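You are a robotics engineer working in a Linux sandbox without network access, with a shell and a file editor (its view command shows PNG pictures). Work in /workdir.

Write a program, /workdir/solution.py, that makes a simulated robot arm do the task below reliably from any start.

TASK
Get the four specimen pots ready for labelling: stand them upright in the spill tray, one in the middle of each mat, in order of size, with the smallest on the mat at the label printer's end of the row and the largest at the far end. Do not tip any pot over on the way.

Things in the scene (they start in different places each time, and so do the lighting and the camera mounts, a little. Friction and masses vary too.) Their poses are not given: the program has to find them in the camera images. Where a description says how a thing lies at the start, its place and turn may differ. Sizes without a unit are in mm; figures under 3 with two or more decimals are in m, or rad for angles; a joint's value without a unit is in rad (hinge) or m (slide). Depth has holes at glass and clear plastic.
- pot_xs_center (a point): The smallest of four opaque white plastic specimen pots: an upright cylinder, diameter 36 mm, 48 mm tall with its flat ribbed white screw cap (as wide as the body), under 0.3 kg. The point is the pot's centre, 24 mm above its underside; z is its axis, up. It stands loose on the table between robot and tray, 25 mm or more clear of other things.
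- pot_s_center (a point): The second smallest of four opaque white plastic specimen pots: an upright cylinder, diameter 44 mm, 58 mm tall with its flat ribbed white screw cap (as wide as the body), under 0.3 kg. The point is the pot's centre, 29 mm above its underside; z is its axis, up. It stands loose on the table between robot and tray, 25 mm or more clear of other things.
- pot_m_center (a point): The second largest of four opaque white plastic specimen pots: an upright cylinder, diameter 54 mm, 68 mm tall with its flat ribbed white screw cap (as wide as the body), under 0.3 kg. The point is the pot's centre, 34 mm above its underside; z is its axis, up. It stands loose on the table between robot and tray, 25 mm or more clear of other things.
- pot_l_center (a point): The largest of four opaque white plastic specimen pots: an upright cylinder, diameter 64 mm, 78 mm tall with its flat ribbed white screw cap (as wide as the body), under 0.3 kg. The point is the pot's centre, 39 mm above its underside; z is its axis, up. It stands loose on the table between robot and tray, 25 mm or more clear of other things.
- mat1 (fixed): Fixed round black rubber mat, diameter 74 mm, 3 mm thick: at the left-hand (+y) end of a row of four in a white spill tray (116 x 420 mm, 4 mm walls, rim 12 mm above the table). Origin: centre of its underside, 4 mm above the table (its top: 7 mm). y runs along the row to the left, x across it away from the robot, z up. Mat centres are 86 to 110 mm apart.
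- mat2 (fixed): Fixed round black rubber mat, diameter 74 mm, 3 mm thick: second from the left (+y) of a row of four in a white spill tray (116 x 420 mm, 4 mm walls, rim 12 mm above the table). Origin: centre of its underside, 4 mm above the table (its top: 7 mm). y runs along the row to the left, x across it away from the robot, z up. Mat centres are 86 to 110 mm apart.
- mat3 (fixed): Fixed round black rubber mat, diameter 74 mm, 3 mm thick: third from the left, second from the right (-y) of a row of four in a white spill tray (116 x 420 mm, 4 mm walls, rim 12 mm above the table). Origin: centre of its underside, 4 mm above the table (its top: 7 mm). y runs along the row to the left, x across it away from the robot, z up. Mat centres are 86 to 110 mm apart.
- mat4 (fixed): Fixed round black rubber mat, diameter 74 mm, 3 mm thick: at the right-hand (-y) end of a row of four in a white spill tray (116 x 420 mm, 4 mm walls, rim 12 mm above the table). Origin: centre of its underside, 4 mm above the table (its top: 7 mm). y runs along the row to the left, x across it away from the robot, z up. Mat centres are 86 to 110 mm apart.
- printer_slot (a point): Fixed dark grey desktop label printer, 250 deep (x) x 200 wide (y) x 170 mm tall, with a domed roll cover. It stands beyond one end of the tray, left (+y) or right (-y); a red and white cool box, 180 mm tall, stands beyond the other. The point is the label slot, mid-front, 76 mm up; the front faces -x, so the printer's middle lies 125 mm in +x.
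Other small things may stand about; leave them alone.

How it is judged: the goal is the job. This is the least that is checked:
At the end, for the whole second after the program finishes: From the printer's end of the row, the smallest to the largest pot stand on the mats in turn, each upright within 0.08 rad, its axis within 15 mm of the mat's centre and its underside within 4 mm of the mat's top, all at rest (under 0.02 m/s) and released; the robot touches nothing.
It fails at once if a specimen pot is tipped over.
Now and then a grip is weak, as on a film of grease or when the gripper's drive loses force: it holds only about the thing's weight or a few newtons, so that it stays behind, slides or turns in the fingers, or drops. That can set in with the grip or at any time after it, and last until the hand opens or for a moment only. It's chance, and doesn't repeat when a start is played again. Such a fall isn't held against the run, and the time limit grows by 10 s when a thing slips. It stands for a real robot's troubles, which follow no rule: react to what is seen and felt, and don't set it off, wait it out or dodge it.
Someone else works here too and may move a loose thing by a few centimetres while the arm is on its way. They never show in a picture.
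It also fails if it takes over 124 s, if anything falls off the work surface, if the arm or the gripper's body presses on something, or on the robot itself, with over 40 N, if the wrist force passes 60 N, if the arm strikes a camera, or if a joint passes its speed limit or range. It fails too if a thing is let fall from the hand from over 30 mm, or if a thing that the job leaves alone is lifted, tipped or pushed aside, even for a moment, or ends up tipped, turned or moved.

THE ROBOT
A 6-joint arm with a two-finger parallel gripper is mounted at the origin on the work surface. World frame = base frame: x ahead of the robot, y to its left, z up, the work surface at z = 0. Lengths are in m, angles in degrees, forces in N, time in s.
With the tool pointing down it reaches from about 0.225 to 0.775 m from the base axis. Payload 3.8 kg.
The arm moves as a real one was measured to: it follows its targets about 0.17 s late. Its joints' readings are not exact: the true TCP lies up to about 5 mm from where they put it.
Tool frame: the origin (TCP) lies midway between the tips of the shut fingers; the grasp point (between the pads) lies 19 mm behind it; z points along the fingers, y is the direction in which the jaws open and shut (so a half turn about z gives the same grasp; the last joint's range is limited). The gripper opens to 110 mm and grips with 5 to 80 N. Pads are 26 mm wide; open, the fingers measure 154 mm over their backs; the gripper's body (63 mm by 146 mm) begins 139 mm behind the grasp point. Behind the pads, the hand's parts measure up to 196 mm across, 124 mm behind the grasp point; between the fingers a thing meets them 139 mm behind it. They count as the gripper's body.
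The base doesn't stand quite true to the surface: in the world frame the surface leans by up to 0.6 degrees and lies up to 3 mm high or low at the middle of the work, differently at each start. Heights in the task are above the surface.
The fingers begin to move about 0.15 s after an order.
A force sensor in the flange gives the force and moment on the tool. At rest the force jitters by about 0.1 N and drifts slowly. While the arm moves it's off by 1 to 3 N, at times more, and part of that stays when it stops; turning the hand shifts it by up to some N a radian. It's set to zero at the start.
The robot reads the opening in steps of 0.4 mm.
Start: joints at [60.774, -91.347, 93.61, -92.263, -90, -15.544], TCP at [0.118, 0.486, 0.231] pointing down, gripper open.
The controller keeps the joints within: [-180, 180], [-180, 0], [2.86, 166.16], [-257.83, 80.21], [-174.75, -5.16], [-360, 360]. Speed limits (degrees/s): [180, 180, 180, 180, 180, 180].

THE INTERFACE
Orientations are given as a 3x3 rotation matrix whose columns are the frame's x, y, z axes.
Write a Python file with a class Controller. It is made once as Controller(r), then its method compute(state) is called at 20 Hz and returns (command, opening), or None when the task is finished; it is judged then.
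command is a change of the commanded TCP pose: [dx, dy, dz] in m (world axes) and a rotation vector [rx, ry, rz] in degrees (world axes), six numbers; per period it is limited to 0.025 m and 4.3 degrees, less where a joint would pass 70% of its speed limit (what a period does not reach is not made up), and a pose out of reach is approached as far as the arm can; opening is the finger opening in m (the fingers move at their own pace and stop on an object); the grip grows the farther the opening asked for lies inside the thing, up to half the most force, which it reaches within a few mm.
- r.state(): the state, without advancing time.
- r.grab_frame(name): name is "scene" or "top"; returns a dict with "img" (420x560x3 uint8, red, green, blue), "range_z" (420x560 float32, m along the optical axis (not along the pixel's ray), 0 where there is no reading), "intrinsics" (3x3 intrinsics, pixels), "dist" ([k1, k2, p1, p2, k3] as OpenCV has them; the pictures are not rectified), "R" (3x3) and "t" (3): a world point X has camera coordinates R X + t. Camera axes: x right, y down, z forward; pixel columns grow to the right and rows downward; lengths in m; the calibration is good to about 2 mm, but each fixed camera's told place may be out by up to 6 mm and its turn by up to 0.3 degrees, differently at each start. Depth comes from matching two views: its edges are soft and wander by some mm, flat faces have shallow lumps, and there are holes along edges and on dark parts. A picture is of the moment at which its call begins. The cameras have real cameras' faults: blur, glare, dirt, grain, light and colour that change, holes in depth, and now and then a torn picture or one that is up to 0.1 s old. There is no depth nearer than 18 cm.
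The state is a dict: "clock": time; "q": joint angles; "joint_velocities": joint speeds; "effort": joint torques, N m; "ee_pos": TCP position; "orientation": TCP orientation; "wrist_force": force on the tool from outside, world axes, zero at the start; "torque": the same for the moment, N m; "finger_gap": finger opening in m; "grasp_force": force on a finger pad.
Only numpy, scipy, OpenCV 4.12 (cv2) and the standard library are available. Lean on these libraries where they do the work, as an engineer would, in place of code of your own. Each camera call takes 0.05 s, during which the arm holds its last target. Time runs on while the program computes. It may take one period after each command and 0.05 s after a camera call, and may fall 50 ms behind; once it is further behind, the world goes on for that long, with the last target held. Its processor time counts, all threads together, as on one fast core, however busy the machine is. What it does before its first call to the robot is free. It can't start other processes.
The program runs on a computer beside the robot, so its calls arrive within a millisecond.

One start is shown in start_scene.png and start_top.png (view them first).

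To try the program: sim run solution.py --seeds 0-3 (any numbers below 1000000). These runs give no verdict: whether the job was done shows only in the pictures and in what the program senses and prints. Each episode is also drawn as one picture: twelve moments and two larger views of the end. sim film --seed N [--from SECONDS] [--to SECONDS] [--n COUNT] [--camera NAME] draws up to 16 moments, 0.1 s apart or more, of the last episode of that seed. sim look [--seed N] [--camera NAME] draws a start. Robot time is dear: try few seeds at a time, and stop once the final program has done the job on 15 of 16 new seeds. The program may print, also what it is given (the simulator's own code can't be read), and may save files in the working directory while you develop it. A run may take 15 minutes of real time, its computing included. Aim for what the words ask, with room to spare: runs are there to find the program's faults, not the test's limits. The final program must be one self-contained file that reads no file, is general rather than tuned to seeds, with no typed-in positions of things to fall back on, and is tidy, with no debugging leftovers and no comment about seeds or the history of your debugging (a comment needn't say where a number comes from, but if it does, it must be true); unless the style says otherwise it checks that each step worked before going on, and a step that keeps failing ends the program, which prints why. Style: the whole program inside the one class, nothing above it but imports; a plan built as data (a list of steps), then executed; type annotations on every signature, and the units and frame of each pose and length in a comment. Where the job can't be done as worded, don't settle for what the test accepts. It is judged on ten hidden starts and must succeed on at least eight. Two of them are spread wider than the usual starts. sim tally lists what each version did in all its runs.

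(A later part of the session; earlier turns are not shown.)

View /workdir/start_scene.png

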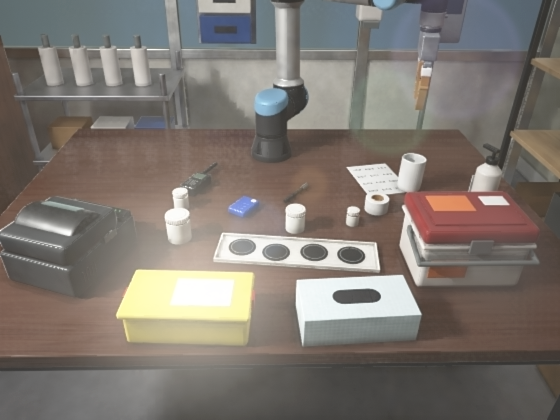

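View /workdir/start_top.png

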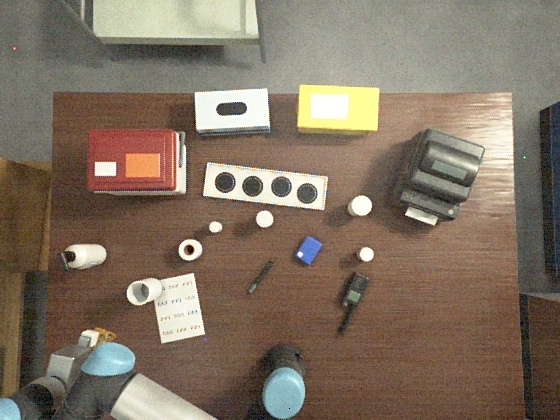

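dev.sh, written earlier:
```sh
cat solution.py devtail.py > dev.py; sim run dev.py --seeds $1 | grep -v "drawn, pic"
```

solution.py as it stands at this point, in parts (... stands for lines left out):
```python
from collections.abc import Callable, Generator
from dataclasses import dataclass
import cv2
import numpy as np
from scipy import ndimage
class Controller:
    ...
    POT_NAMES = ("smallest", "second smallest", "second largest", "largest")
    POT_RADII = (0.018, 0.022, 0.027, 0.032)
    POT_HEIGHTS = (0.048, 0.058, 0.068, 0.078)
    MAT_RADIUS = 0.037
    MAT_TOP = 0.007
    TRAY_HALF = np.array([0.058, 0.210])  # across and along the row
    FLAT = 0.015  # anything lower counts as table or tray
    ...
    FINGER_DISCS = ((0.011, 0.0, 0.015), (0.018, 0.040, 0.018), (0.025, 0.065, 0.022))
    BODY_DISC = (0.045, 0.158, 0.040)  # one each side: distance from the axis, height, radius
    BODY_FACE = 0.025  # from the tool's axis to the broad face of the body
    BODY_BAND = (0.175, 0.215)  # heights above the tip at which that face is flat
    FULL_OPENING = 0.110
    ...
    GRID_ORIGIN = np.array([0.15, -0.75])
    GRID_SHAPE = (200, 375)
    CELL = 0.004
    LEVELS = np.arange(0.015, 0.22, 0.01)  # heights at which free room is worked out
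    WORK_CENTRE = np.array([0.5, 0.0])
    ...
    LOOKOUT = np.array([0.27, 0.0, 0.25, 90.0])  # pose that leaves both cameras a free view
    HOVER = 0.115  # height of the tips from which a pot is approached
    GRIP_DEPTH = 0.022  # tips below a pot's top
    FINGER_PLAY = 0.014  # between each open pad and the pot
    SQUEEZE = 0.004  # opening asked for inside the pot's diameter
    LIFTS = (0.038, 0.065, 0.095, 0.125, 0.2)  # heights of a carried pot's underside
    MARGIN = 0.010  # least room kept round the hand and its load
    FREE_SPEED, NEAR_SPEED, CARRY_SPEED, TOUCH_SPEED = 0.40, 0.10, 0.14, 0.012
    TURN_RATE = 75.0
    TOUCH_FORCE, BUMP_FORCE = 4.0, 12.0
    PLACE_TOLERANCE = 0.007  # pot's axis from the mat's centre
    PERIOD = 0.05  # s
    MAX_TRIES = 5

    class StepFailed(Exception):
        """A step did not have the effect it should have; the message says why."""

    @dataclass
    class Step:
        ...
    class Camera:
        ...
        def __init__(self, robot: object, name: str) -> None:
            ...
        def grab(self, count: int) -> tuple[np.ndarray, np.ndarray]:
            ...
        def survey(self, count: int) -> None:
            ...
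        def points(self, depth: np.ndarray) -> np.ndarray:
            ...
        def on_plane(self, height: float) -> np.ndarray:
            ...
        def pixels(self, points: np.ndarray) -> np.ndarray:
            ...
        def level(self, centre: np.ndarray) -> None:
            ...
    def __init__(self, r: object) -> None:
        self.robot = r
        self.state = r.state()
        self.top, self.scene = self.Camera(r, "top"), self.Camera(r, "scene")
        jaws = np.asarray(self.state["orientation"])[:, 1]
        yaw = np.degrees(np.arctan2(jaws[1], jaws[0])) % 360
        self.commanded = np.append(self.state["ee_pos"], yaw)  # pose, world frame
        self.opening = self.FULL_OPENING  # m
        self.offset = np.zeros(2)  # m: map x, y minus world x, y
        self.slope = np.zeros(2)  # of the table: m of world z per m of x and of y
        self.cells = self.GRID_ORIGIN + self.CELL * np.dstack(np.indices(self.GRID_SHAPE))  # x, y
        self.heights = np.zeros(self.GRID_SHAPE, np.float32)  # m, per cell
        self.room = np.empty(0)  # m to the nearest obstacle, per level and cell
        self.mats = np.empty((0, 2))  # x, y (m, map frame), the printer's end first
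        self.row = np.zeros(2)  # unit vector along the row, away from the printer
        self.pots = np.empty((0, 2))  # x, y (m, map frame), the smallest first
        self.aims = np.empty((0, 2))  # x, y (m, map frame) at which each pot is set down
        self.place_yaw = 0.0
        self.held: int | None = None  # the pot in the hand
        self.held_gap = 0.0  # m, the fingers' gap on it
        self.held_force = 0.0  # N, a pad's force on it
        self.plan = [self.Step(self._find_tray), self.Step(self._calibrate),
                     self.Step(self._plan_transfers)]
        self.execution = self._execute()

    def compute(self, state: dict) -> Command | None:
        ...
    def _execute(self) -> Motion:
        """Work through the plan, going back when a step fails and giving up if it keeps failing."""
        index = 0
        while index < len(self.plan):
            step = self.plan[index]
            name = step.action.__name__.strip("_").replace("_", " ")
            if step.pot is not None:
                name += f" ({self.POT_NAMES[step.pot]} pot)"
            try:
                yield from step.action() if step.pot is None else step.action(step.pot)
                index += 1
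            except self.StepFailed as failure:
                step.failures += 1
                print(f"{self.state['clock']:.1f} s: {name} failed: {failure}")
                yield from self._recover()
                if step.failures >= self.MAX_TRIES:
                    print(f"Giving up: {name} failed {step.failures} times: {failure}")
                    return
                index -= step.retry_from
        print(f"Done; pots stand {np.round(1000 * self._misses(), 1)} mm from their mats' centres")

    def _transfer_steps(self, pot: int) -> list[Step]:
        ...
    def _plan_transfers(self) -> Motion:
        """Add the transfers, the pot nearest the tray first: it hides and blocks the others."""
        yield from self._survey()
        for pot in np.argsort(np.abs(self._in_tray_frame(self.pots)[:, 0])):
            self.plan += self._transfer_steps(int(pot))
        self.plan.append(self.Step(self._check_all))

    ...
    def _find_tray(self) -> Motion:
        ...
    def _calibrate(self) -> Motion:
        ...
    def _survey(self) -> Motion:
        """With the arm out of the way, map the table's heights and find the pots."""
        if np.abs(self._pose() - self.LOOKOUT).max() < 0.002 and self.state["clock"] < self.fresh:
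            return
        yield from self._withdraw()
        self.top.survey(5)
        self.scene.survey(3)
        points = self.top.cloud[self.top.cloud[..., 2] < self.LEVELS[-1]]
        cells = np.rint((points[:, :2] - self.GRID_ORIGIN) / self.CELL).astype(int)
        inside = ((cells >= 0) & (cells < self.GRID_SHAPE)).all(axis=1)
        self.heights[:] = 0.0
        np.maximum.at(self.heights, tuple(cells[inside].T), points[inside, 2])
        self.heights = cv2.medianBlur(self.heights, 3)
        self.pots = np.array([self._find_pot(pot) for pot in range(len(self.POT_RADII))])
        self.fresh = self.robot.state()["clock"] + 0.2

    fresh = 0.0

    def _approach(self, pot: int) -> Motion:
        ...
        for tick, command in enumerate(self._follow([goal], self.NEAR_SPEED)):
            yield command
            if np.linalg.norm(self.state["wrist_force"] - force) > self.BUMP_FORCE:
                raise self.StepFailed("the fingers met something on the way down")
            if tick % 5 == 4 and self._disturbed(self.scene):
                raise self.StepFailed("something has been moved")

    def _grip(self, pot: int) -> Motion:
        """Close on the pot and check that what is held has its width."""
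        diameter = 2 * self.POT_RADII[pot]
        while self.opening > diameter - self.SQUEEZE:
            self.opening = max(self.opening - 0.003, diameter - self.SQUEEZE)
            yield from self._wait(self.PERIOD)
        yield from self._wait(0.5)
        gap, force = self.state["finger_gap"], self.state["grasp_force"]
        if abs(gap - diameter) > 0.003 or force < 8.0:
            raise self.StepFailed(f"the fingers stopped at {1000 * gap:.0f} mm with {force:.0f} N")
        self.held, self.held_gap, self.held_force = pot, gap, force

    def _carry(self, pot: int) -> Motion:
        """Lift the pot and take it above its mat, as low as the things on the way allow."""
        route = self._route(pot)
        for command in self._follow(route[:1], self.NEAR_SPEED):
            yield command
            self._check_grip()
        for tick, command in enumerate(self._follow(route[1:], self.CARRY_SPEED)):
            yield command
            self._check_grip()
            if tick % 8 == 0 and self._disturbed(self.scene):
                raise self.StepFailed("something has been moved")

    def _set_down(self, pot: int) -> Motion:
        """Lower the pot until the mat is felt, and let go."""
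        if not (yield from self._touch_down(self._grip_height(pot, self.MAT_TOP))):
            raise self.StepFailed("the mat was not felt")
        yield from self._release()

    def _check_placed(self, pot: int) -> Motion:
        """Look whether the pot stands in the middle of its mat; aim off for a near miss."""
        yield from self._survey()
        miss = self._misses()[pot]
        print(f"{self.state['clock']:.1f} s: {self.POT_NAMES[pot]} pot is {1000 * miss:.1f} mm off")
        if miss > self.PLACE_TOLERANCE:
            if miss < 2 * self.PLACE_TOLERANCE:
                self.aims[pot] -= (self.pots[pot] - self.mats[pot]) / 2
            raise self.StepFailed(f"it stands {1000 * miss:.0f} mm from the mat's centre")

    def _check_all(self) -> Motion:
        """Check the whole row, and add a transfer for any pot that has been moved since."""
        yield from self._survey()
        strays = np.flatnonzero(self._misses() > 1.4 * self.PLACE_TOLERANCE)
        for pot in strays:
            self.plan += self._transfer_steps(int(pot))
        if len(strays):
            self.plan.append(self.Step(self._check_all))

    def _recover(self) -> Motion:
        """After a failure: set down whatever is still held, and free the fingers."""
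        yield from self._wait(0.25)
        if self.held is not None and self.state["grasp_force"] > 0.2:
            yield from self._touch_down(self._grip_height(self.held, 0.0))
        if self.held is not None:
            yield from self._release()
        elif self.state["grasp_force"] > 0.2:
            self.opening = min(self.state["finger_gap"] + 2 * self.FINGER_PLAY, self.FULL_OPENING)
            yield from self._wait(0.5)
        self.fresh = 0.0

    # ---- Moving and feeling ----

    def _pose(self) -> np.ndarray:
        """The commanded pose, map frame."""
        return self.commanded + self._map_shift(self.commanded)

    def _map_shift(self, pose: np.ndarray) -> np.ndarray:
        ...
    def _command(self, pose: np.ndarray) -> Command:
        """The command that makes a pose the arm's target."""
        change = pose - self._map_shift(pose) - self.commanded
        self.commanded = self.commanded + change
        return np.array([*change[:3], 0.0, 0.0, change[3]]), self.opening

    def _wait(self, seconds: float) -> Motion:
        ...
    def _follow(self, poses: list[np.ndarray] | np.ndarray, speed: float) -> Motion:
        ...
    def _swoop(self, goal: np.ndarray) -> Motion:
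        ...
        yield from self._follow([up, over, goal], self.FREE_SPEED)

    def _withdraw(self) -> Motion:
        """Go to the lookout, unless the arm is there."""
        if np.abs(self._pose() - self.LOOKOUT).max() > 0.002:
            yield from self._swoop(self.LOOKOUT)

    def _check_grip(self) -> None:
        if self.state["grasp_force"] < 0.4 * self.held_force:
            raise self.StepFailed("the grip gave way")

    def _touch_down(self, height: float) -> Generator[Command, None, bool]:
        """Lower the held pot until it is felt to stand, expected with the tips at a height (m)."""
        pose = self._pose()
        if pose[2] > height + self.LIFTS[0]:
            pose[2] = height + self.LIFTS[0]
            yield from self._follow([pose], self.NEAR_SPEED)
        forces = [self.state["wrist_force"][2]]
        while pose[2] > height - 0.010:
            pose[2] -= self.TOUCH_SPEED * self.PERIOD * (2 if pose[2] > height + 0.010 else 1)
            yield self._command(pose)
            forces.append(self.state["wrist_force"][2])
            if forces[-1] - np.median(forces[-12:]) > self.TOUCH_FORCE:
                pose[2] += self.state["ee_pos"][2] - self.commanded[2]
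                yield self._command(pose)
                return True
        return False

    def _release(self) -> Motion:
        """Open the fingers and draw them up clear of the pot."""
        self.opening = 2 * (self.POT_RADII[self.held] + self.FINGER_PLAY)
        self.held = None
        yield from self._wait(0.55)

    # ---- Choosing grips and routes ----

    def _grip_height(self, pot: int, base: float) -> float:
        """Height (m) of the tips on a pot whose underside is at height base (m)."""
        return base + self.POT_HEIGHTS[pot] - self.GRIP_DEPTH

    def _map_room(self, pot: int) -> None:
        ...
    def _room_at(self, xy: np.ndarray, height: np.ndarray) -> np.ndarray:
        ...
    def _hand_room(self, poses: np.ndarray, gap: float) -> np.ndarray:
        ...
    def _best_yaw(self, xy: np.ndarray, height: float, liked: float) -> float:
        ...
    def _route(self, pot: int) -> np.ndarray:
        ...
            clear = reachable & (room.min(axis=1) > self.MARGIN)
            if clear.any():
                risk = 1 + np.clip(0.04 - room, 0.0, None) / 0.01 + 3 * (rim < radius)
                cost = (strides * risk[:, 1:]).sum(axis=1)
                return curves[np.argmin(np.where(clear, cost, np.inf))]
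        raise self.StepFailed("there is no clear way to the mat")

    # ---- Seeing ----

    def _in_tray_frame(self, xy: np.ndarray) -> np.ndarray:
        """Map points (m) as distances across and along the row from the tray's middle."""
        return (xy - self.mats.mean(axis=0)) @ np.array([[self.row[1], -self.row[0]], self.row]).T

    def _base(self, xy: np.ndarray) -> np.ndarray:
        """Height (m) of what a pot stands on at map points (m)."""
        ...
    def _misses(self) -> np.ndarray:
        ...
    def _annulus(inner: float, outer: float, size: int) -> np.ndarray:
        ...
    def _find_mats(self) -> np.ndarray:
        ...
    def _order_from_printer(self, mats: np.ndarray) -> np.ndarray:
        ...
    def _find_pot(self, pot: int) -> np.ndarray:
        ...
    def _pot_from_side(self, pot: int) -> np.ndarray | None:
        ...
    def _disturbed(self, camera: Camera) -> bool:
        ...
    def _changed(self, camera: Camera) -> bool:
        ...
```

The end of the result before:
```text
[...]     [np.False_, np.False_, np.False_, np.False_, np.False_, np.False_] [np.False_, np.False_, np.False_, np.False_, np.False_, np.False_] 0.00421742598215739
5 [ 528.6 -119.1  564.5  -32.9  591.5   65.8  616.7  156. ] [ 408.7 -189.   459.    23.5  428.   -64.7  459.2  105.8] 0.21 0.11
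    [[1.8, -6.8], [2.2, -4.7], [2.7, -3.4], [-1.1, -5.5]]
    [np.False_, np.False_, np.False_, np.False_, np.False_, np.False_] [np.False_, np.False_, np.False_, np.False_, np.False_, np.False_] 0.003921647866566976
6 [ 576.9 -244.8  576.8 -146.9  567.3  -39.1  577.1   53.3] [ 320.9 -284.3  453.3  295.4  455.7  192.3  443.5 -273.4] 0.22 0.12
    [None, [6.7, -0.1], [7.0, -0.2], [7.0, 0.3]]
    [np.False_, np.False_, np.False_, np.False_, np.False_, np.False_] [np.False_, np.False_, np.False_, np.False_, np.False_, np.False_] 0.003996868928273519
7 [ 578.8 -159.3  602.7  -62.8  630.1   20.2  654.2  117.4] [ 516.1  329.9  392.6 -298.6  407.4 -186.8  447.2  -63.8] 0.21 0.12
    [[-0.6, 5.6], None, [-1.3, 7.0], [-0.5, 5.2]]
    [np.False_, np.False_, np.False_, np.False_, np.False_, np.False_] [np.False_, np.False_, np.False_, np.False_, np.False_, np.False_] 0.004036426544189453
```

```bash
cd /workdir; time bash dev.sh 0-3
```

```text
seed 0: ran (47.7 s, 0.45 s of it while the program computed)
  peaks (forces smoothed over 0.04 s; joint_speed as a share of its limit): {'wrist_N': 2.27, 'joint_speed': 0.52}
  printed:
    mats [[692.0, 88.0], [685.0, -5.0], [682.0, -101.0], [677.0, -201.0]]
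    offset [ 4.  -0.2] pots [[575.0, 194.0], [489.0, -66.0], [465.0, -149.0], [432.0, 343.0]] shifts [[-14.3, 0.1], [-13.5, -1.0], [-13.9, -1.9], [-13.9, 2.4]]
    12.1 s: grip (smallest pot) failed: the fingers stopped at 33 mm with 39 N
    20.5 s: grip (smallest pot) failed: the fingers stopped at 33 mm with 39 N
    28.9 s: grip (smallest pot) failed: the fingers stopped at 33 mm with 39 N
    37.3 s: grip (smallest pot) failed: the fingers stopped at 33 mm with 39 N
    45.6 s: grip (smallest pot) failed: the fingers stopped at 33 mm with 39 N
    Giving up: grip (smallest pot) failed 5 times: the fingers stopped at 33 mm with 39 N
    data/r_1799213428284034883
seed 1: ran (47.04 s, 0.44 s of it while the program computed)
  peaks (forces smoothed over 0.04 s; joint_speed as a share of its limit): {'wrist_N': 2.25, 'joint_speed': 0.52}
  printed:
    mats [[497.0, 177.0], [533.0, 77.0], [539.0, -14.0], [563.0, -107.0]]
    offset [-4.8  9.5] pots [[382.0, -250.0], [426.0, -17.0], [443.0, 347.0], [426.0, -112.0]] shifts [[4.9, -9.5], [2.6, -8.9], [5.5, -10.2], [7.5, -7.1]]
    11.7 s: grip (second largest pot) failed: the fingers stopped at 51 mm with 40 N
    20.1 s: grip (second largest pot) failed: the fingers stopped at 51 mm with 40 N
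    28.4 s: grip (second largest pot) failed: the fingers stopped at 51 mm with 40 N
    36.7 s: grip (second largest pot) failed: the fingers stopped at 51 mm with 40 N
    45.0 s: grip (second largest pot) failed: the fingers stopped at 51 mm with 40 N
    Giving up: grip (second largest pot) failed 5 times: the fingers stopped at 51 mm with 40 N
    data/r_1799213428210797791
seed 2: ran (47.1 s, 0.45 s of it while the program computed)
  peaks (forces smoothed over 0.04 s; joint_speed as a share of its limit): {'wrist_N': 2.26, 'joint_speed': 0.52}; upsets: ['pot_xs was moved 19 mm at 4.5 s']
  printed:
    mats [[666.0, -208.0], [680.0, -109.0], [693.0, -17.0], [716.0, 81.0]]
    offset [5.  2.1] pots [[522.0, -176.0], [428.0, -186.0], [558.0, 183.0], [378.0, -443.0]] shifts [[-6.3, 3.2], [-6.0, 2.8], [-7.8, 2.7], None]
    12.1 s: grip (smallest pot) failed: the fingers stopped at 33 mm with 37 N
    20.3 s: grip (smallest pot) failed: the fingers stopped at 33 mm with 37 N
    28.5 s: grip (smallest pot) failed: the fingers stopped at 33 mm with 37 N
    36.8 s: grip (smallest pot) failed: the fingers stopped at 33 mm with 37 N
    45.0 s: grip (smallest pot) failed: the fingers stopped at 36 mm with 1 N
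    Giving up: grip (smallest pot) failed 5 times: the fingers stopped at 36 mm with 1 N
    data/r_1799213428189030755
seed 3: ran (45.91 s, 0.46 s of it while the program computed)
  peaks (forces smoothed over 0.04 s; joint_speed as a share of its limit): {'wrist_N': 2.28, 'joint_speed': 0.52}
  printed:
    mats [[659.0, -121.0], [670.0, -25.0], [667.0, 75.0], [677.0, 174.0]]
    offset [-1.6 -2.2] pots [[408.0, -258.0], [417.0, 86.0], [459.0, -73.0], [536.0, 124.0]] shifts [[4.2, 3.1], [2.6, 1.7], [3.5, 2.9], [1.3, 2.1]]
    12.0 s: grip (largest pot) failed: the fingers stopped at 61 mm with 40 N
    20.0 s: grip (largest pot) failed: the fingers stopped at 61 mm with 40 N
    27.9 s: grip (largest pot) failed: the fingers stopped at 61 mm with 40 N
    35.9 s: grip (largest pot) failed: the fingers stopped at 61 mm with 40 N
    43.9 s: grip (largest pot) failed: the fingers stopped at 61 mm with 19 N
    Giving up: grip (largest pot) failed 5 times: the fingers stopped at 61 mm with 19 N
    data/r_1799213428215048294
4 run

real	1m13.890s
user	0m0.029s
sys	0m0.011s
```

```bash
cd /workdir; cat > lg.py <<'E'
import pickle,sys,numpy as np
L=pickle.load(open(sys.argv[1]+'.pkl','rb'))[0]
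for r in L[(L[:,0]>=float(sys.argv[2]))&(L[:,0]<=float(sys.argv[3]))]:
    print('%.2f ee %.1f %.1f %.1f cz %.1f F %.1f %.1f %.1f gap %.1f gf %.1f op %.1f h %d'%(r[0],*(r[1:4]*1e3),r[6]*1e3,*r[8:11],r[11]*1e3,r[12],r[13]*1e3,r[14]))
E
python3 lg.py data/r_1799213428215048294 9.5 12.6; python3 lg.py data/r_1799213428215048294 43.2 44.4;  python3 lg.py data/r_1799213428189030755 44.3 45.5
```

```text
9.53 ee 537.3 126.4 118.2 cz 115.6 F -0.3 -0.4 -0.3 gap 91.9 gf 0.0 op 92.0 h -1
9.57 ee 537.3 126.4 117.1 cz 115.6 F -0.1 -0.1 -0.1 gap 91.9 gf 0.0 op 92.0 h -1
9.62 ee 537.4 126.4 116.5 cz 115.6 F -0.1 0.2 -0.2 gap 91.9 gf 0.0 op 92.0 h -1
9.78 ee 537.4 126.4 115.7 cz 114.8 F -0.4 -0.0 0.2 gap 91.9 gf 0.0 op 92.0 h -1
9.82 ee 537.4 126.4 115.5 cz 113.4 F -0.3 0.0 0.0 gap 91.9 gf 0.0 op 92.0 h -1
9.88 ee 537.5 126.4 115.1 cz 111.3 F -0.6 -0.2 0.3 gap 91.9 gf 0.0 op 92.0 h -1
9.93 ee 537.5 126.4 114.2 cz 108.4 F 0.0 -0.1 0.5 gap 91.9 gf 0.0 op 92.0 h -1
9.97 ee 537.5 126.4 112.8 cz 104.8 F -0.5 0.1 0.1 gap 91.9 gf 0.0 op 92.0 h -1
10.07 ee 537.4 126.4 108.5 cz 100.5 F 0.0 0.7 -0.6 gap 91.9 gf 0.0 op 92.0 h -1
10.12 ee 537.5 126.4 106.4 cz 95.5 F -0.4 0.3 0.3 gap 91.9 gf 0.0 op 92.0 h -1
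10.18 ee 537.6 126.4 103.6 cz 90.5 F -0.5 -0.1 0.6 gap 91.9 gf 0.0 op 92.0 h -1
10.22 ee 537.6 126.4 100.0 cz 85.5 F 0.0 -0.3 0.5 gap 91.9 gf 0.0 op 92.0 h -1
10.28 ee 537.6 126.4 95.7 cz 80.5 F 0.2 -0.6 0.1 gap 91.9 gf 0.0 op 92.0 h -1
10.38 ee 537.4 126.4 87.1 cz 75.5 F -0.7 0.4 -1.0 gap 91.9 gf 0.0 op 92.0 h -1
10.43 ee 537.4 126.4 83.7 cz 70.7 F -1.2 -0.4 -0.3 gap 91.9 gf 0.0 op 92.0 h -1
10.47 ee 537.5 126.4 79.9 cz 66.5 F -0.9 -0.4 -0.3 gap 91.9 gf 0.0 op 92.0 h -1
10.53 ee 537.5 126.4 75.9 cz 63.1 F -0.6 0.3 -0.2 gap 91.9 gf 0.0 op 92.0 h -1
10.57 ee 537.5 126.4 71.9 cz 60.4 F -0.5 0.3 -0.7 gap 91.9 gf 0.0 op 92.0 h -1
10.68 ee 537.3 126.4 65.1 cz 58.4 F -0.7 -0.2 -1.3 gap 91.9 gf 0.0 op 92.0 h -1
10.72 ee 537.4 126.4 62.8 cz 57.1 F 0.3 -0.1 -1.1 gap 91.9 gf 0.0 op 92.0 h -1
10.78 ee 537.4 126.4 61.0 cz 56.6 F -0.6 0.1 -0.9 gap 91.9 gf 0.0 op 92.0 h -1
10.82 ee 537.3 126.4 59.3 cz 56.6 F -0.7 0.2 -0.1 gap 91.9 gf 0.0 op 92.0 h -1
10.88 ee 537.3 126.4 58.2 cz 56.6 F -0.3 -0.2 -0.3 gap 91.9 gf 0.0 op 92.0 h -1
10.97 ee 537.4 126.4 57.1 cz 56.6 F -0.2 -0.1 -0.2 gap 91.9 gf 0.0 op 92.0 h -1
11.03 ee 537.4 126.4 56.9 cz 56.6 F -0.3 0.0 -0.1 gap 91.9 gf 0.0 op 89.0 h -1
11.07 ee 537.4 126.4 56.7 cz 56.6 F -0.3 0.0 -0.3 gap 91.9 gf 0.0 op 86.0 h -1
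11.12 ee 537.4 126.4 56.7 cz 56.6 F -0.2 0.2 -0.1 gap 91.9 gf 0.0 op 83.0 h -1
11.18 ee 537.4 126.4 56.6 cz 56.6 F -0.4 -0.0 -0.2 gap 90.0 gf 0.0 op 80.0 h -1
11.22 ee 537.4 126.4 56.6 cz 56.6 F -0.4 0.2 -0.0 gap 87.3 gf 0.0 op 77.0 h -1
11.28 ee 537.4 126.4 56.6 cz 56.6 F -0.4 0.0 0.0 gap 84.6 gf 0.0 op 74.0 h -1
11.32 ee 537.4 126.4 56.6 cz 56.6 F -0.4 -0.1 -0.4 gap 81.6 gf 0.0 op 71.0 h -1
11.38 ee 537.4 126.4 56.6 cz 56.6 F -0.4 0.2 -0.2 gap 78.5 gf 0.0 op 68.0 h -1
11.43 ee 537.4 126.4 56.6 cz 56.6 F -0.5 0.0 -0.3 gap 75.5 gf 0.0 op 65.0 h -1
11.47 ee 537.4 126.4 56.6 cz 56.6 F -0.3 0.2 -0.2 gap 72.8 gf 0.0 op 62.0 h -1
11.53 ee 537.4 126.4 56.6 cz 56.6 F -0.1 -0.0 -0.2 gap 69.7 gf 0.0 op 60.0 h -1
11.57 ee 537.4 126.4 56.5 cz 56.6 F -0.5 0.1 -0.2 gap 66.6 gf 0.0 op 60.0 h -1
11.62 ee 537.3 126.4 56.5 cz 56.6 F -0.6 0.4 -0.5 gap 63.6 gf 0.6 op 60.0 h -1
11.68 ee 537.4 126.4 56.6 cz 56.6 F -0.8 -0.1 0.0 gap 61.3 gf 21.3 op 60.0 h -1
11.72 ee 537.4 126.4 56.6 cz 56.6 F -0.5 -0.0 0.4 gap 60.9 gf 37.7 op 60.0 h -1
11.78 ee 537.4 126.4 56.6 cz 56.6 F -0.5 0.1 0.0 gap 60.9 gf 40.1 op 60.0 h -1
11.82 ee 537.4 126.4 56.6 cz 56.6 F -0.5 0.1 -0.0 gap 60.9 gf 40.1 op 60.0 h -1
11.88 ee 537.4 126.4 56.5 cz 56.6 F -0.7 -0.1 0.1 gap 60.9 gf 40.1 op 60.0 h -1
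11.93 ee 537.4 126.4 56.6 cz 56.6 F -0.5 0.0 -0.1 gap 60.9 gf 40.1 op 60.0 h -1
11.97 ee 537.4 126.4 56.5 cz 56.6 F -0.6 -0.0 -0.2 gap 60.9 gf 40.1 op 60.0 h -1
12.03 ee 537.4 126.4 56.6 cz 56.6 F -0.8 -0.0 0.0 gap 60.9 gf 40.1 op 60.0 h -1
12.07 ee 537.4 126.4 56.6 cz 56.6 F -0.5 -0.1 -0.1 gap 60.9 gf 40.1 op 60.0 h -1
12.12 ee 537.4 126.4 56.6 cz 56.6 F -0.9 0.0 -0.1 gap 60.9 gf 40.1 op 60.0 h -1
12.18 ee 537.4 126.4 56.5 cz 56.6 F -0.3 0.2 0.3 gap 60.9 gf 40.1 op 60.0 h -1
12.22 ee 537.4 126.4 56.6 cz 56.6 F -0.7 0.2 0.1 gap 60.9 gf 40.1 op 60.0 h -1
12.28 ee 537.4 126.4 56.6 cz 56.6 F -0.5 0.1 -0.1 gap 60.9 gf 40.1 op 60.0 h -1
12.32 ee 537.4 126.4 56.6 cz 56.6 F -0.4 -0.0 -0.2 gap 60.9 gf 40.1 op 88.9 h -1
12.38 ee 537.4 126.4 56.6 cz 56.6 F -0.9 -0.0 0.0 gap 60.9 gf 40.1 op 88.9 h -1
12.43 ee 537.4 126.4 56.6 cz 56.6 F -0.6 -0.3 0.1 gap 60.9 gf 40.1 op 88.9 h -1
12.47 ee 537.4 126.4 56.5 cz 56.6 F -0.4 -0.0 -0.2 gap 70.1 gf 0.0 op 88.9 h -1
12.53 ee 537.4 126.4 56.6 cz 56.6 F -0.6 0.1 -0.3 gap 82.0 gf 0.0 op 88.9 h -1
12.57 ee 537.4 126.4 56.6 cz 56.6 F -0.2 0.1 0.2 gap 86.6 gf 0.0 op 88.9 h -1
43.21 ee 541.1 125.9 56.6 cz 56.6 F -0.3 -0.0 -0.0 gap 78.5 gf 0.0 op 68.0 h -1
43.26 ee 541.2 125.9 56.6 cz 56.6 F -0.3 0.4 -0.2 gap 75.5 gf 0.0 op 65.0 h -1
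43.31 ee 541.1 126.0 56.6 cz 56.6 F -0.5 0.1 -0.1 gap 72.8 gf 0.0 op 62.0 h -1
43.36 ee 541.1 125.9 56.6 cz 56.6 F -0.3 -0.3 0.1 gap 69.7 gf 0.0 op 60.0 h -1
43.41 ee 541.2 125.9 56.6 cz 56.6 F -0.4 -0.3 -0.2 gap 66.6 gf 0.0 op 60.0 h -1
43.46 ee 541.1 125.9 56.6 cz 56.6 F -0.2 -0.1 -0.3 gap 63.6 gf 0.6 op 60.0 h -1
43.51 ee 541.1 125.9 56.6 cz 56.6 F -0.7 -0.1 0.3 gap 61.3 gf 21.3 op 60.0 h -1
43.56 ee 541.1 125.9 56.6 cz 56.6 F -0.7 -0.0 0.2 gap 60.9 gf 37.6 op 60.0 h -1
43.61 ee 541.1 125.9 56.6 cz 56.6 F -0.8 0.0 0.1 gap 60.9 gf 40.1 op 60.0 h -1
43.66 ee 541.1 125.9 56.6 cz 56.6 F -0.4 0.0 0.1 gap 60.9 gf 21.2 op 60.0 h -1
43.71 ee 541.1 125.9 56.6 cz 56.6 F -0.4 -0.1 -0.3 gap 60.5 gf 22.6 op 60.0 h -1
43.76 ee 541.1 125.9 56.6 cz 56.6 F -0.5 0.1 -0.2 gap 60.9 gf 19.9 op 60.0 h -1
43.81 ee 541.1 126.0 56.6 cz 56.6 F -0.4 0.2 0.4 gap 60.9 gf 18.7 op 60.0 h -1
43.86 ee 541.1 125.9 56.6 cz 56.6 F -0.8 0.0 -0.2 gap 60.9 gf 18.5 op 60.0 h -1
43.91 ee 541.1 125.9 56.6 cz 56.6 F -0.5 0.3 -0.1 gap 60.9 gf 18.5 op 60.0 h -1
43.96 ee 541.1 125.9 56.6 cz 56.6 F -0.5 0.2 -0.3 gap 60.9 gf 18.5 op 60.0 h -1
44.01 ee 541.1 125.9 56.6 cz 56.6 F -0.5 0.2 -0.3 gap 60.9 gf 18.5 op 60.0 h -1
44.06 ee 541.1 125.9 56.6 cz 56.6 F -0.2 0.3 -0.1 gap 60.9 gf 18.5 op 60.0 h -1
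44.11 ee 541.1 125.9 56.6 cz 56.6 F -0.2 0.2 -0.3 gap 60.9 gf 18.5 op 60.0 h -1
44.16 ee 541.1 125.9 56.6 cz 56.6 F -0.7 0.2 -0.2 gap 60.9 gf 18.5 op 88.9 h -1
44.21 ee 541.1 125.9 56.6 cz 56.6 F -0.5 -0.0 -0.1 gap 60.9 gf 18.5 op 88.9 h -1
44.26 ee 541.2 125.9 56.6 cz 56.6 F -0.5 0.2 -0.3 gap 60.9 gf 18.5 op 88.9 h -1
44.31 ee 541.1 125.9 56.6 cz 56.6 F -0.3 0.0 -0.3 gap 70.1 gf 0.0 op 88.9 h -1
44.36 ee 541.2 125.9 56.6 cz 56.6 F -0.3 0.2 0.2 gap 82.0 gf 0.0 op 88.9 h -1
44.30 ee 534.1 -187.7 24.4 cz 24.4 F 0.1 -0.2 0.2 gap 56.7 gf 0.0 op 46.0 h -1
44.35 ee 534.2 -187.7 24.4 cz 24.4 F 0.3 -0.2 -0.1 gap 53.6 gf 0.0 op 43.0 h -1
44.40 ee 534.2 -187.7 24.5 cz 24.4 F 0.4 -0.1 0.1 gap 50.6 gf 0.0 op 40.0 h -1
44.45 ee 534.2 -187.7 24.4 cz 24.4 F -0.2 -0.2 -0.2 gap 47.5 gf 0.0 op 37.0 h -1
44.50 ee 534.2 -187.7 24.4 cz 24.4 F 0.2 -0.1 -0.2 gap 44.4 gf 0.0 op 34.0 h -1
44.55 ee 534.2 -187.7 24.4 cz 24.4 F 0.2 -0.1 0.1 gap 41.7 gf 0.0 op 32.0 h -1
44.60 ee 534.2 -187.7 24.4 cz 24.4 F 0.3 -0.0 -0.2 gap 38.7 gf 0.0 op 32.0 h -1
44.65 ee 534.2 -187.7 24.4 cz 24.4 F 0.4 -0.2 -0.1 gap 35.6 gf 0.5 op 32.0 h -1
44.70 ee 534.2 -187.7 24.4 cz 24.4 F 0.1 -0.1 -0.1 gap 33.3 gf 18.3 op 32.0 h -1
44.75 ee 534.2 -187.7 24.4 cz 24.4 F -0.0 -0.1 0.1 gap 32.9 gf 33.7 op 32.0 h -1
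44.80 ee 534.2 -187.7 24.4 cz 24.4 F 0.0 -0.1 0.2 gap 32.9 gf 36.5 op 32.0 h -1
44.85 ee 534.2 -187.7 24.4 cz 24.4 F 0.0 -0.2 0.0 gap 33.7 gf 9.0 op 32.0 h -1
44.90 ee 534.2 -187.7 24.4 cz 24.4 F -0.2 -0.3 -0.2 gap 35.2 gf 1.6 op 32.0 h -1
44.95 ee 534.2 -187.7 24.4 cz 24.4 F 0.3 -0.2 0.1 gap 35.6 gf 0.9 op 32.0 h -1
45.00 ee 534.2 -187.7 24.4 cz 24.4 F 0.1 -0.0 -0.2 gap 35.6 gf 0.8 op 32.0 h -1
45.05 ee 534.2 -187.7 24.4 cz 24.4 F 0.0 -0.1 0.0 gap 35.6 gf 0.8 op 32.0 h -1
45.10 ee 534.2 -187.7 24.5 cz 24.4 F -0.1 0.1 -0.0 gap 35.6 gf 0.8 op 32.0 h -1
45.15 ee 534.2 -187.7 24.4 cz 24.4 F -0.2 -0.2 -0.2 gap 35.6 gf 0.8 op 32.0 h -1
45.20 ee 534.1 -187.7 24.4 cz 24.4 F -0.2 0.0 -0.0 gap 35.6 gf 0.8 op 32.0 h -1
45.25 ee 534.2 -187.7 24.4 cz 24.4 F -0.2 0.1 -0.1 gap 35.6 gf 0.8 op 32.0 h -1
45.30 ee 534.2 -187.7 24.4 cz 24.4 F 0.1 -0.2 0.1 gap 35.6 gf 0.8 op 32.0 h -1
45.35 ee 534.2 -187.7 24.4 cz 24.4 F -0.1 -0.3 -0.1 gap 35.6 gf 0.8 op 63.6 h -1
45.40 ee 534.2 -187.7 24.4 cz 24.4 F -0.1 -0.2 -0.2 gap 35.6 gf 0.8 op 63.6 h -1
45.45 ee 534.2 -187.7 24.5 cz 24.4 F 0.1 -0.1 0.0 gap 35.6 gf 0.8 op 63.6 h -1
45.50 ee 534.2 -187.7 24.4 cz 24.4 F -0.1 -0.3 -0.4 gap 44.4 gf 0.0 op 63.6 h -1
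```

```bash
cd /workdir; cat > ed.py <<'E'
s=open('solution.py').read()
def rep(a,b,cnt=1):
    global s
    assert s.count(a)>=1,a
    s=s.replace(a,b)
def between(a,b,new):
    global s
    i=s.index(a); j=s.index(b,i); s=s[:i]+new+s[j:]
rep('''    TOUCH_FORCE, BUMP_FORCE = 4.0, 12.0
    PLACE_TOLERANCE = 0.007  # pot's axis from the mat's centre
''','''    TOUCH_FORCE, BUMP_FORCE = 4.0, 12.0  # at the wrist
    FIRM_GRIP, NO_GRIP = 25.0, 0.1  # on a pad
    PLACED, STRAYED = 0.007, 0.010  # pot's axis from the mat's centre: accepted, no longer so
''')
between("        self.place_yaw = 0.0\n","        self.plan =",'''        self.placed = np.zeros(len(self.POT_RADII), bool)  # seen standing on its mat
        self.surveyed = False  # whether the arm has been still since the last survey
        self.place_yaw = 0.0  # degrees
        self.held: int | None = None  # the pot in the hand
        self.route = np.empty((0, 4))  # poses along which it is carried
''')
rep('''            name = step.action''','''            if step.pot is not None and self.placed[step.pot]:
                index += 1
                continue
            name = step.action''')
rep('''        for pot in np.argsort(np.abs(self._in_tray_frame(self.pots)[:, 0])):
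            self.plan += self._transfer_steps(int(pot))
        self.plan.append(self.Step(self._check_all))
''','''        order = np.argsort(np.abs(self._in_tray_frame(self.pots)[:, 0]))
        steps = [step for pot in order for step in self._transfer_steps(int(pot))]
        self.plan += steps + [self.Step(self._check_all, retry_from=len(steps))]
''')
rep('''        if np.abs(self._pose() - self.LOOKOUT).max() < 0.002 and self.state["clock"] < self.fresh:
''','''        if self.surveyed:
''')
rep('''        self.fresh = self.robot.state()["clock"] + 0.2

    fresh = 0.0
''','''        self.placed = self._misses() < np.where(self.placed, self.STRAYED, self.PLACED)
        self.surveyed = True
''')
between('    def _grip(self','    # ---- Moving and feeling','''    def _grip(self, pot: int) -> Motion:
        """Close on the pot and check the width and firmness of the grip; redo a weak one."""
        diameter = 2 * self.POT_RADII[pot]
        for _ in range(2):
            while self.opening > diameter - self.SQUEEZE:
                self.opening = max(self.opening - 0.003, diameter - self.SQUEEZE)
                yield from self._wait(self.PERIOD)
            yield from self._wait(0.4)
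            gap, force = self.state["finger_gap"], self.state["grasp_force"]
            if gap < diameter + 0.001 and force > self.FIRM_GRIP:
                self.held = pot
                return
            print(f"{self.state['clock']:.1f} s: poor grip, {force:.0f} N at {1000 * gap:.0f} mm")
            yield from self._release(pot)
        raise self.StepFailed("no firm grip of the pot's width")

    def _carry(self, pot: int) -> Motion:
        """Lift the pot and take it above its mat, as low as the things on the way allow."""
        self.route = self._pose()[None]
        self.route = self._route(pot)
        for command in self._follow(self.route[:1], self.NEAR_SPEED):
            yield command
            self._check_grip()
        for tick, command in enumerate(self._follow(self.route[1:], self.CARRY_SPEED)):
            yield command
            self._check_grip()
            if tick % 8 == 0 and self._disturbed(self.scene):
                raise self.StepFailed("something has been moved")

    def _set_down(self, pot: int) -> Motion:
        """Lower the pot until the mat is felt, and let go."""
        if not (yield from self._touch_down(pot)):
            raise self.StepFailed("the mat was not felt")
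        yield from self._release(pot)

    def _check_placed(self, pot: int) -> Motion:
        """Look whether the pot stands in the middle of its mat; aim off for a near miss."""
        yield from self._survey()
        miss = self._misses()[pot]
        if not self.placed[pot]:
            if miss < 2 * self.PLACED:
                self.aims[pot] -= (self.pots[pot] - self.mats[pot]) / 2
            raise self.StepFailed(f"it stands {1000 * miss:.0f} mm from the mat's centre")

    def _check_all(self) -> Motion:
        """Check that every pot is still on its mat."""
        yield from self._survey()
        if not self.placed.all():
            raise self.StepFailed("a pot has left the middle of its mat")

    def _recover(self) -> Motion:
        """After a failure: stand a pot that is still in the hand on level ground, and let go."""
        self.surveyed = False
        pot = self.held
        if pot is not None:
            for command in self._follow(self._way_to_rest(pot), self.CARRY_SPEED):
                if self.state["grasp_force"] < self.NO_GRIP:
                    break
                yield command
            yield from self._touch_down(pot)
            yield from self._release(pot)

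''')
rep('''        self.commanded = self.commanded + change
''','''        self.commanded = self.commanded + change
        self.surveyed = False
''')
between('    def _check_grip(','    # ---- Choosing','''    def _check_grip(self) -> None:
        if self.state["grasp_force"] < self.FIRM_GRIP:
            raise self.StepFailed(f"the grip fell to {self.state['grasp_force']:.0f} N")

    def _touch_down(self, pot: int) -> Generator[Command, None, bool]:
        """Lower the held pot; return whether it was felt to meet the ground below."""
        pose = self._pose()
        expected = self._grip_height(pot, float(self._base(pose[:2])))
        forces = [self.state["wrist_force"][2]]
        while pose[2] > expected - 0.010 and self.state["grasp_force"] > self.NO_GRIP:
            speed = np.interp(pose[2] - expected, (0.008, 0.05), (self.TOUCH_SPEED, self.NEAR_SPEED))
            pose[2] -= speed * self.PERIOD
            yield self._command(pose)
            forces.append(self.state["wrist_force"][2])
            if forces[-1] - np.median(forces[-12:]) > self.TOUCH_FORCE:
                pose[2] += self.state["ee_pos"][2] - self.commanded[2]
                yield self._command(pose)
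                return True
        return False

    def _release(self, pot: int) -> Motion:
        """Open the fingers clear of the pot."""
        self.opening = 2 * (self.POT_RADII[pot] + self.FINGER_PLAY)
        self.held = None
        yield from self._wait(0.45)

''')
rep('''    # ---- Seeing ----
''','''    def _way_to_rest(self, pot: int) -> np.ndarray:
        """Poses along the route, on or back, to the nearest place where the pot can stand."""
        xy, radius = self.route[:, :2], self.POT_RADII[pot]
        beside_tray = (np.abs(self._in_tray_frame(xy)) - self.TRAY_HALF).max(axis=1)
        room = np.minimum(beside_tray, self._room_at(xy, np.zeros(len(xy)))) - radius
        level = np.union1d(np.flatnonzero(room > self.MARGIN), (0, len(xy) - 1))
        here = np.argmin(np.linalg.norm(xy - self._pose()[:2], axis=1))
        there = level[np.argmin(np.linalg.norm(xy[level] - xy[here], axis=1))]
        way = self.route[np.linspace(here, there, abs(there - here) + 1).round().astype(int)]
        way[:, 2] = self._pose()[2]
        return way

    # ---- Seeing ----
''')
open('solution.py','w').write(s)
E
python3 ed.py; rm data/r_*; time bash dev.sh 0-3
```

```text
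seed 0: ran (62.41 s, 0.41 s of it while the program computed)
  peaks (forces smoothed over 0.04 s; joint_speed as a share of its limit): {'wrist_N': 17.12, 'joint_speed': 0.52}
  printed:
    mats [[692.0, 88.0], [685.0, -5.0], [682.0, -101.0], [677.0, -201.0]]
    offset [ 4.9 -0.5] pots [[576.0, 193.0], [490.0, -66.0], [466.0, -149.0], [433.0, 343.0]] shifts [[-14.9, 1.6], [-14.8, -1.6], [-14.6, -1.7], [-15.3, 3.2]]
      12.0 route pot 0 lift 38 len 201 yaw 177>177 gap 32.9 f 39.3
      res [-3.1 -0.5]
      24.6 route pot 1 lift 38 len 213 yaw 177>177 gap 41.0 f 40.0
      res [-2.2 -2.6]
      37.3 route pot 2 lift 38 len 231 yaw 177>177 gap 50.9 f 40.0
      res [-2.3 -2.8]
      49.9 route pot 3 lift 38 len 634 yaw 177>177 gap 61.3 f 40.0
      res [-1.9  2.3]
    Done; pots stand [2.9 3.5 3.6 3. ] mm from their mats' centres
    data/r_1799213581086238386
seed 1: ran (52.44 s, 0.44 s of it while the program computed)
  peaks (forces smoothed over 0.04 s; joint_speed as a share of its limit): {'wrist_N': 2.25, 'joint_speed': 0.52}
  printed:
    mats [[497.0, 177.0], [533.0, 77.0], [539.0, -14.0], [563.0, -107.0]]
    offset [-4.9  9.7] pots [[382.0, -250.0], [426.0, -17.0], [443.0, 347.0], [426.0, -112.0]] shifts [[4.9, -9.5], [2.6, -8.9], [5.5, -10.2], [7.5, -7.1]]
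    11.6 s: poor grip, 22 N at 51 mm
    13.0 s: poor grip, 22 N at 51 mm
    13.5 s: grip (second largest pot) failed: no firm grip of the pot's width
    15.9 s: survey failed: the second smallest pot is not seen standing upright
    21.4 s: poor grip, 22 N at 51 mm
    22.8 s: poor grip, 22 N at 51 mm
    23.2 s: grip (second largest pot) failed: no firm grip of the pot's width
    30.7 s: poor grip, 22 N at 51 mm
    32.1 s: poor grip, 22 N at 51 mm
    32.6 s: grip (second largest pot) failed: no firm grip of the pot's width
    40.0 s: poor grip, 22 N at 51 mm
    41.4 s: poor grip, 6 N at 52 mm
    41.9 s: grip (second largest pot) failed: no firm grip of the pot's width
    49.3 s: poor grip, 22 N at 51 mm
    50.7 s: poor grip, 22 N at 51 mm
    51.1 s: grip (second largest pot) failed: no firm grip of the pot's width
    Giving up: grip (second largest pot) failed 5 times: no firm grip of the pot's width
    data/r_1799213581077566600
seed 2: ran (63.1 s, 0.4 s of it while the program computed)
  peaks (forces smoothed over 0.04 s; joint_speed as a share of its limit): {'wrist_N': 14.77, 'joint_speed': 0.52}; upsets: ['pot_xs was moved 19 mm at 4.5 s']
  printed:
    mats [[666.0, -208.0], [680.0, -109.0], [693.0, -17.0], [716.0, 81.0]]
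    offset [4.7 2.3] pots [[522.0, -176.0], [428.0, -186.0], [558.0, 183.0], [378.0, -443.0]] shifts [[-6.3, 3.2], [-6.0, 2.8], [-7.8, 2.7], None]
      12.0 route pot 0 lift 38 len 130 yaw 170>170 gap 32.9 f 37.0
      res [ 0.7 -1.3]
      23.8 route pot 2 lift 38 len 276 yaw 170>170 gap 50.9 f 39.7
      res [ 0.6 -0.9]
      36.9 route pot 1 lift 38 len 280 yaw 170>170 gap 41.0 f 39.6
      res [-1.3  0.2]
      50.0 route pot 3 lift 38 len 670 yaw 135>165 gap 61.3 f 40.0
      res [-2.4 -1.5]
    Done; pots stand [0.9 1.2 1.  2.8] mm from their mats' centres
    data/r_1799213581088939518
seed 3: ran (67.55 s, 0.55 s of it while the program computed)
  peaks (forces smoothed over 0.04 s; joint_speed as a share of its limit): {'wrist_N': 7.46, 'joint_speed': 0.52}; upsets: ['pot_xs was moved 25 mm at 20.5 s']
  printed:
    mats [[659.0, -121.0], [670.0, -25.0], [667.0, 75.0], [677.0, 174.0]]
    offset [-1.  -1.4] pots [[409.0, -259.0], [417.0, 87.0], [459.0, -72.0], [536.0, 124.0]] shifts [[0.8, 3.1], [2.9, 2.2], [5.3, 2.3], [1.2, 2.9]]
      11.9 route pot 3 lift 38 len 159 yaw 177>177 gap 60.9 f 40.1
    13.9 s: carry (largest pot) failed: the grip fell to 19 N
    21.1 s: approach (second largest pot) failed: something has been moved
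    28.2 s: poor grip, 22 N at 51 mm
    29.6 s: poor grip, 4 N at 53 mm
    30.1 s: grip (second largest pot) failed: no firm grip of the pot's width
    37.3 s: poor grip, 22 N at 51 mm
    38.7 s: poor grip, 22 N at 51 mm
    39.1 s: grip (second largest pot) failed: no firm grip of the pot's width
    46.3 s: poor grip, 22 N at 51 mm
    47.7 s: poor grip, 22 N at 51 mm
    48.1 s: grip (second largest pot) failed: no firm grip of the pot's width
    55.4 s: poor grip, 22 N at 51 mm
    56.8 s: poor grip, 22 N at 51 mm
    57.2 s: grip (second largest pot) failed: no firm grip of the pot's width
    64.4 s: poor grip, 22 N at 51 mm
    65.8 s: poor grip, 22 N at 51 mm
    66.2 s: grip (second largest pot) failed: no firm grip of the pot's width
    Giving up: grip (second largest pot) failed 5 times: no firm grip of the pot's width
    data/r_1799213580973098735
4 run

real	1m26.416s
user	0m0.025s
sys	0m0.012s
```

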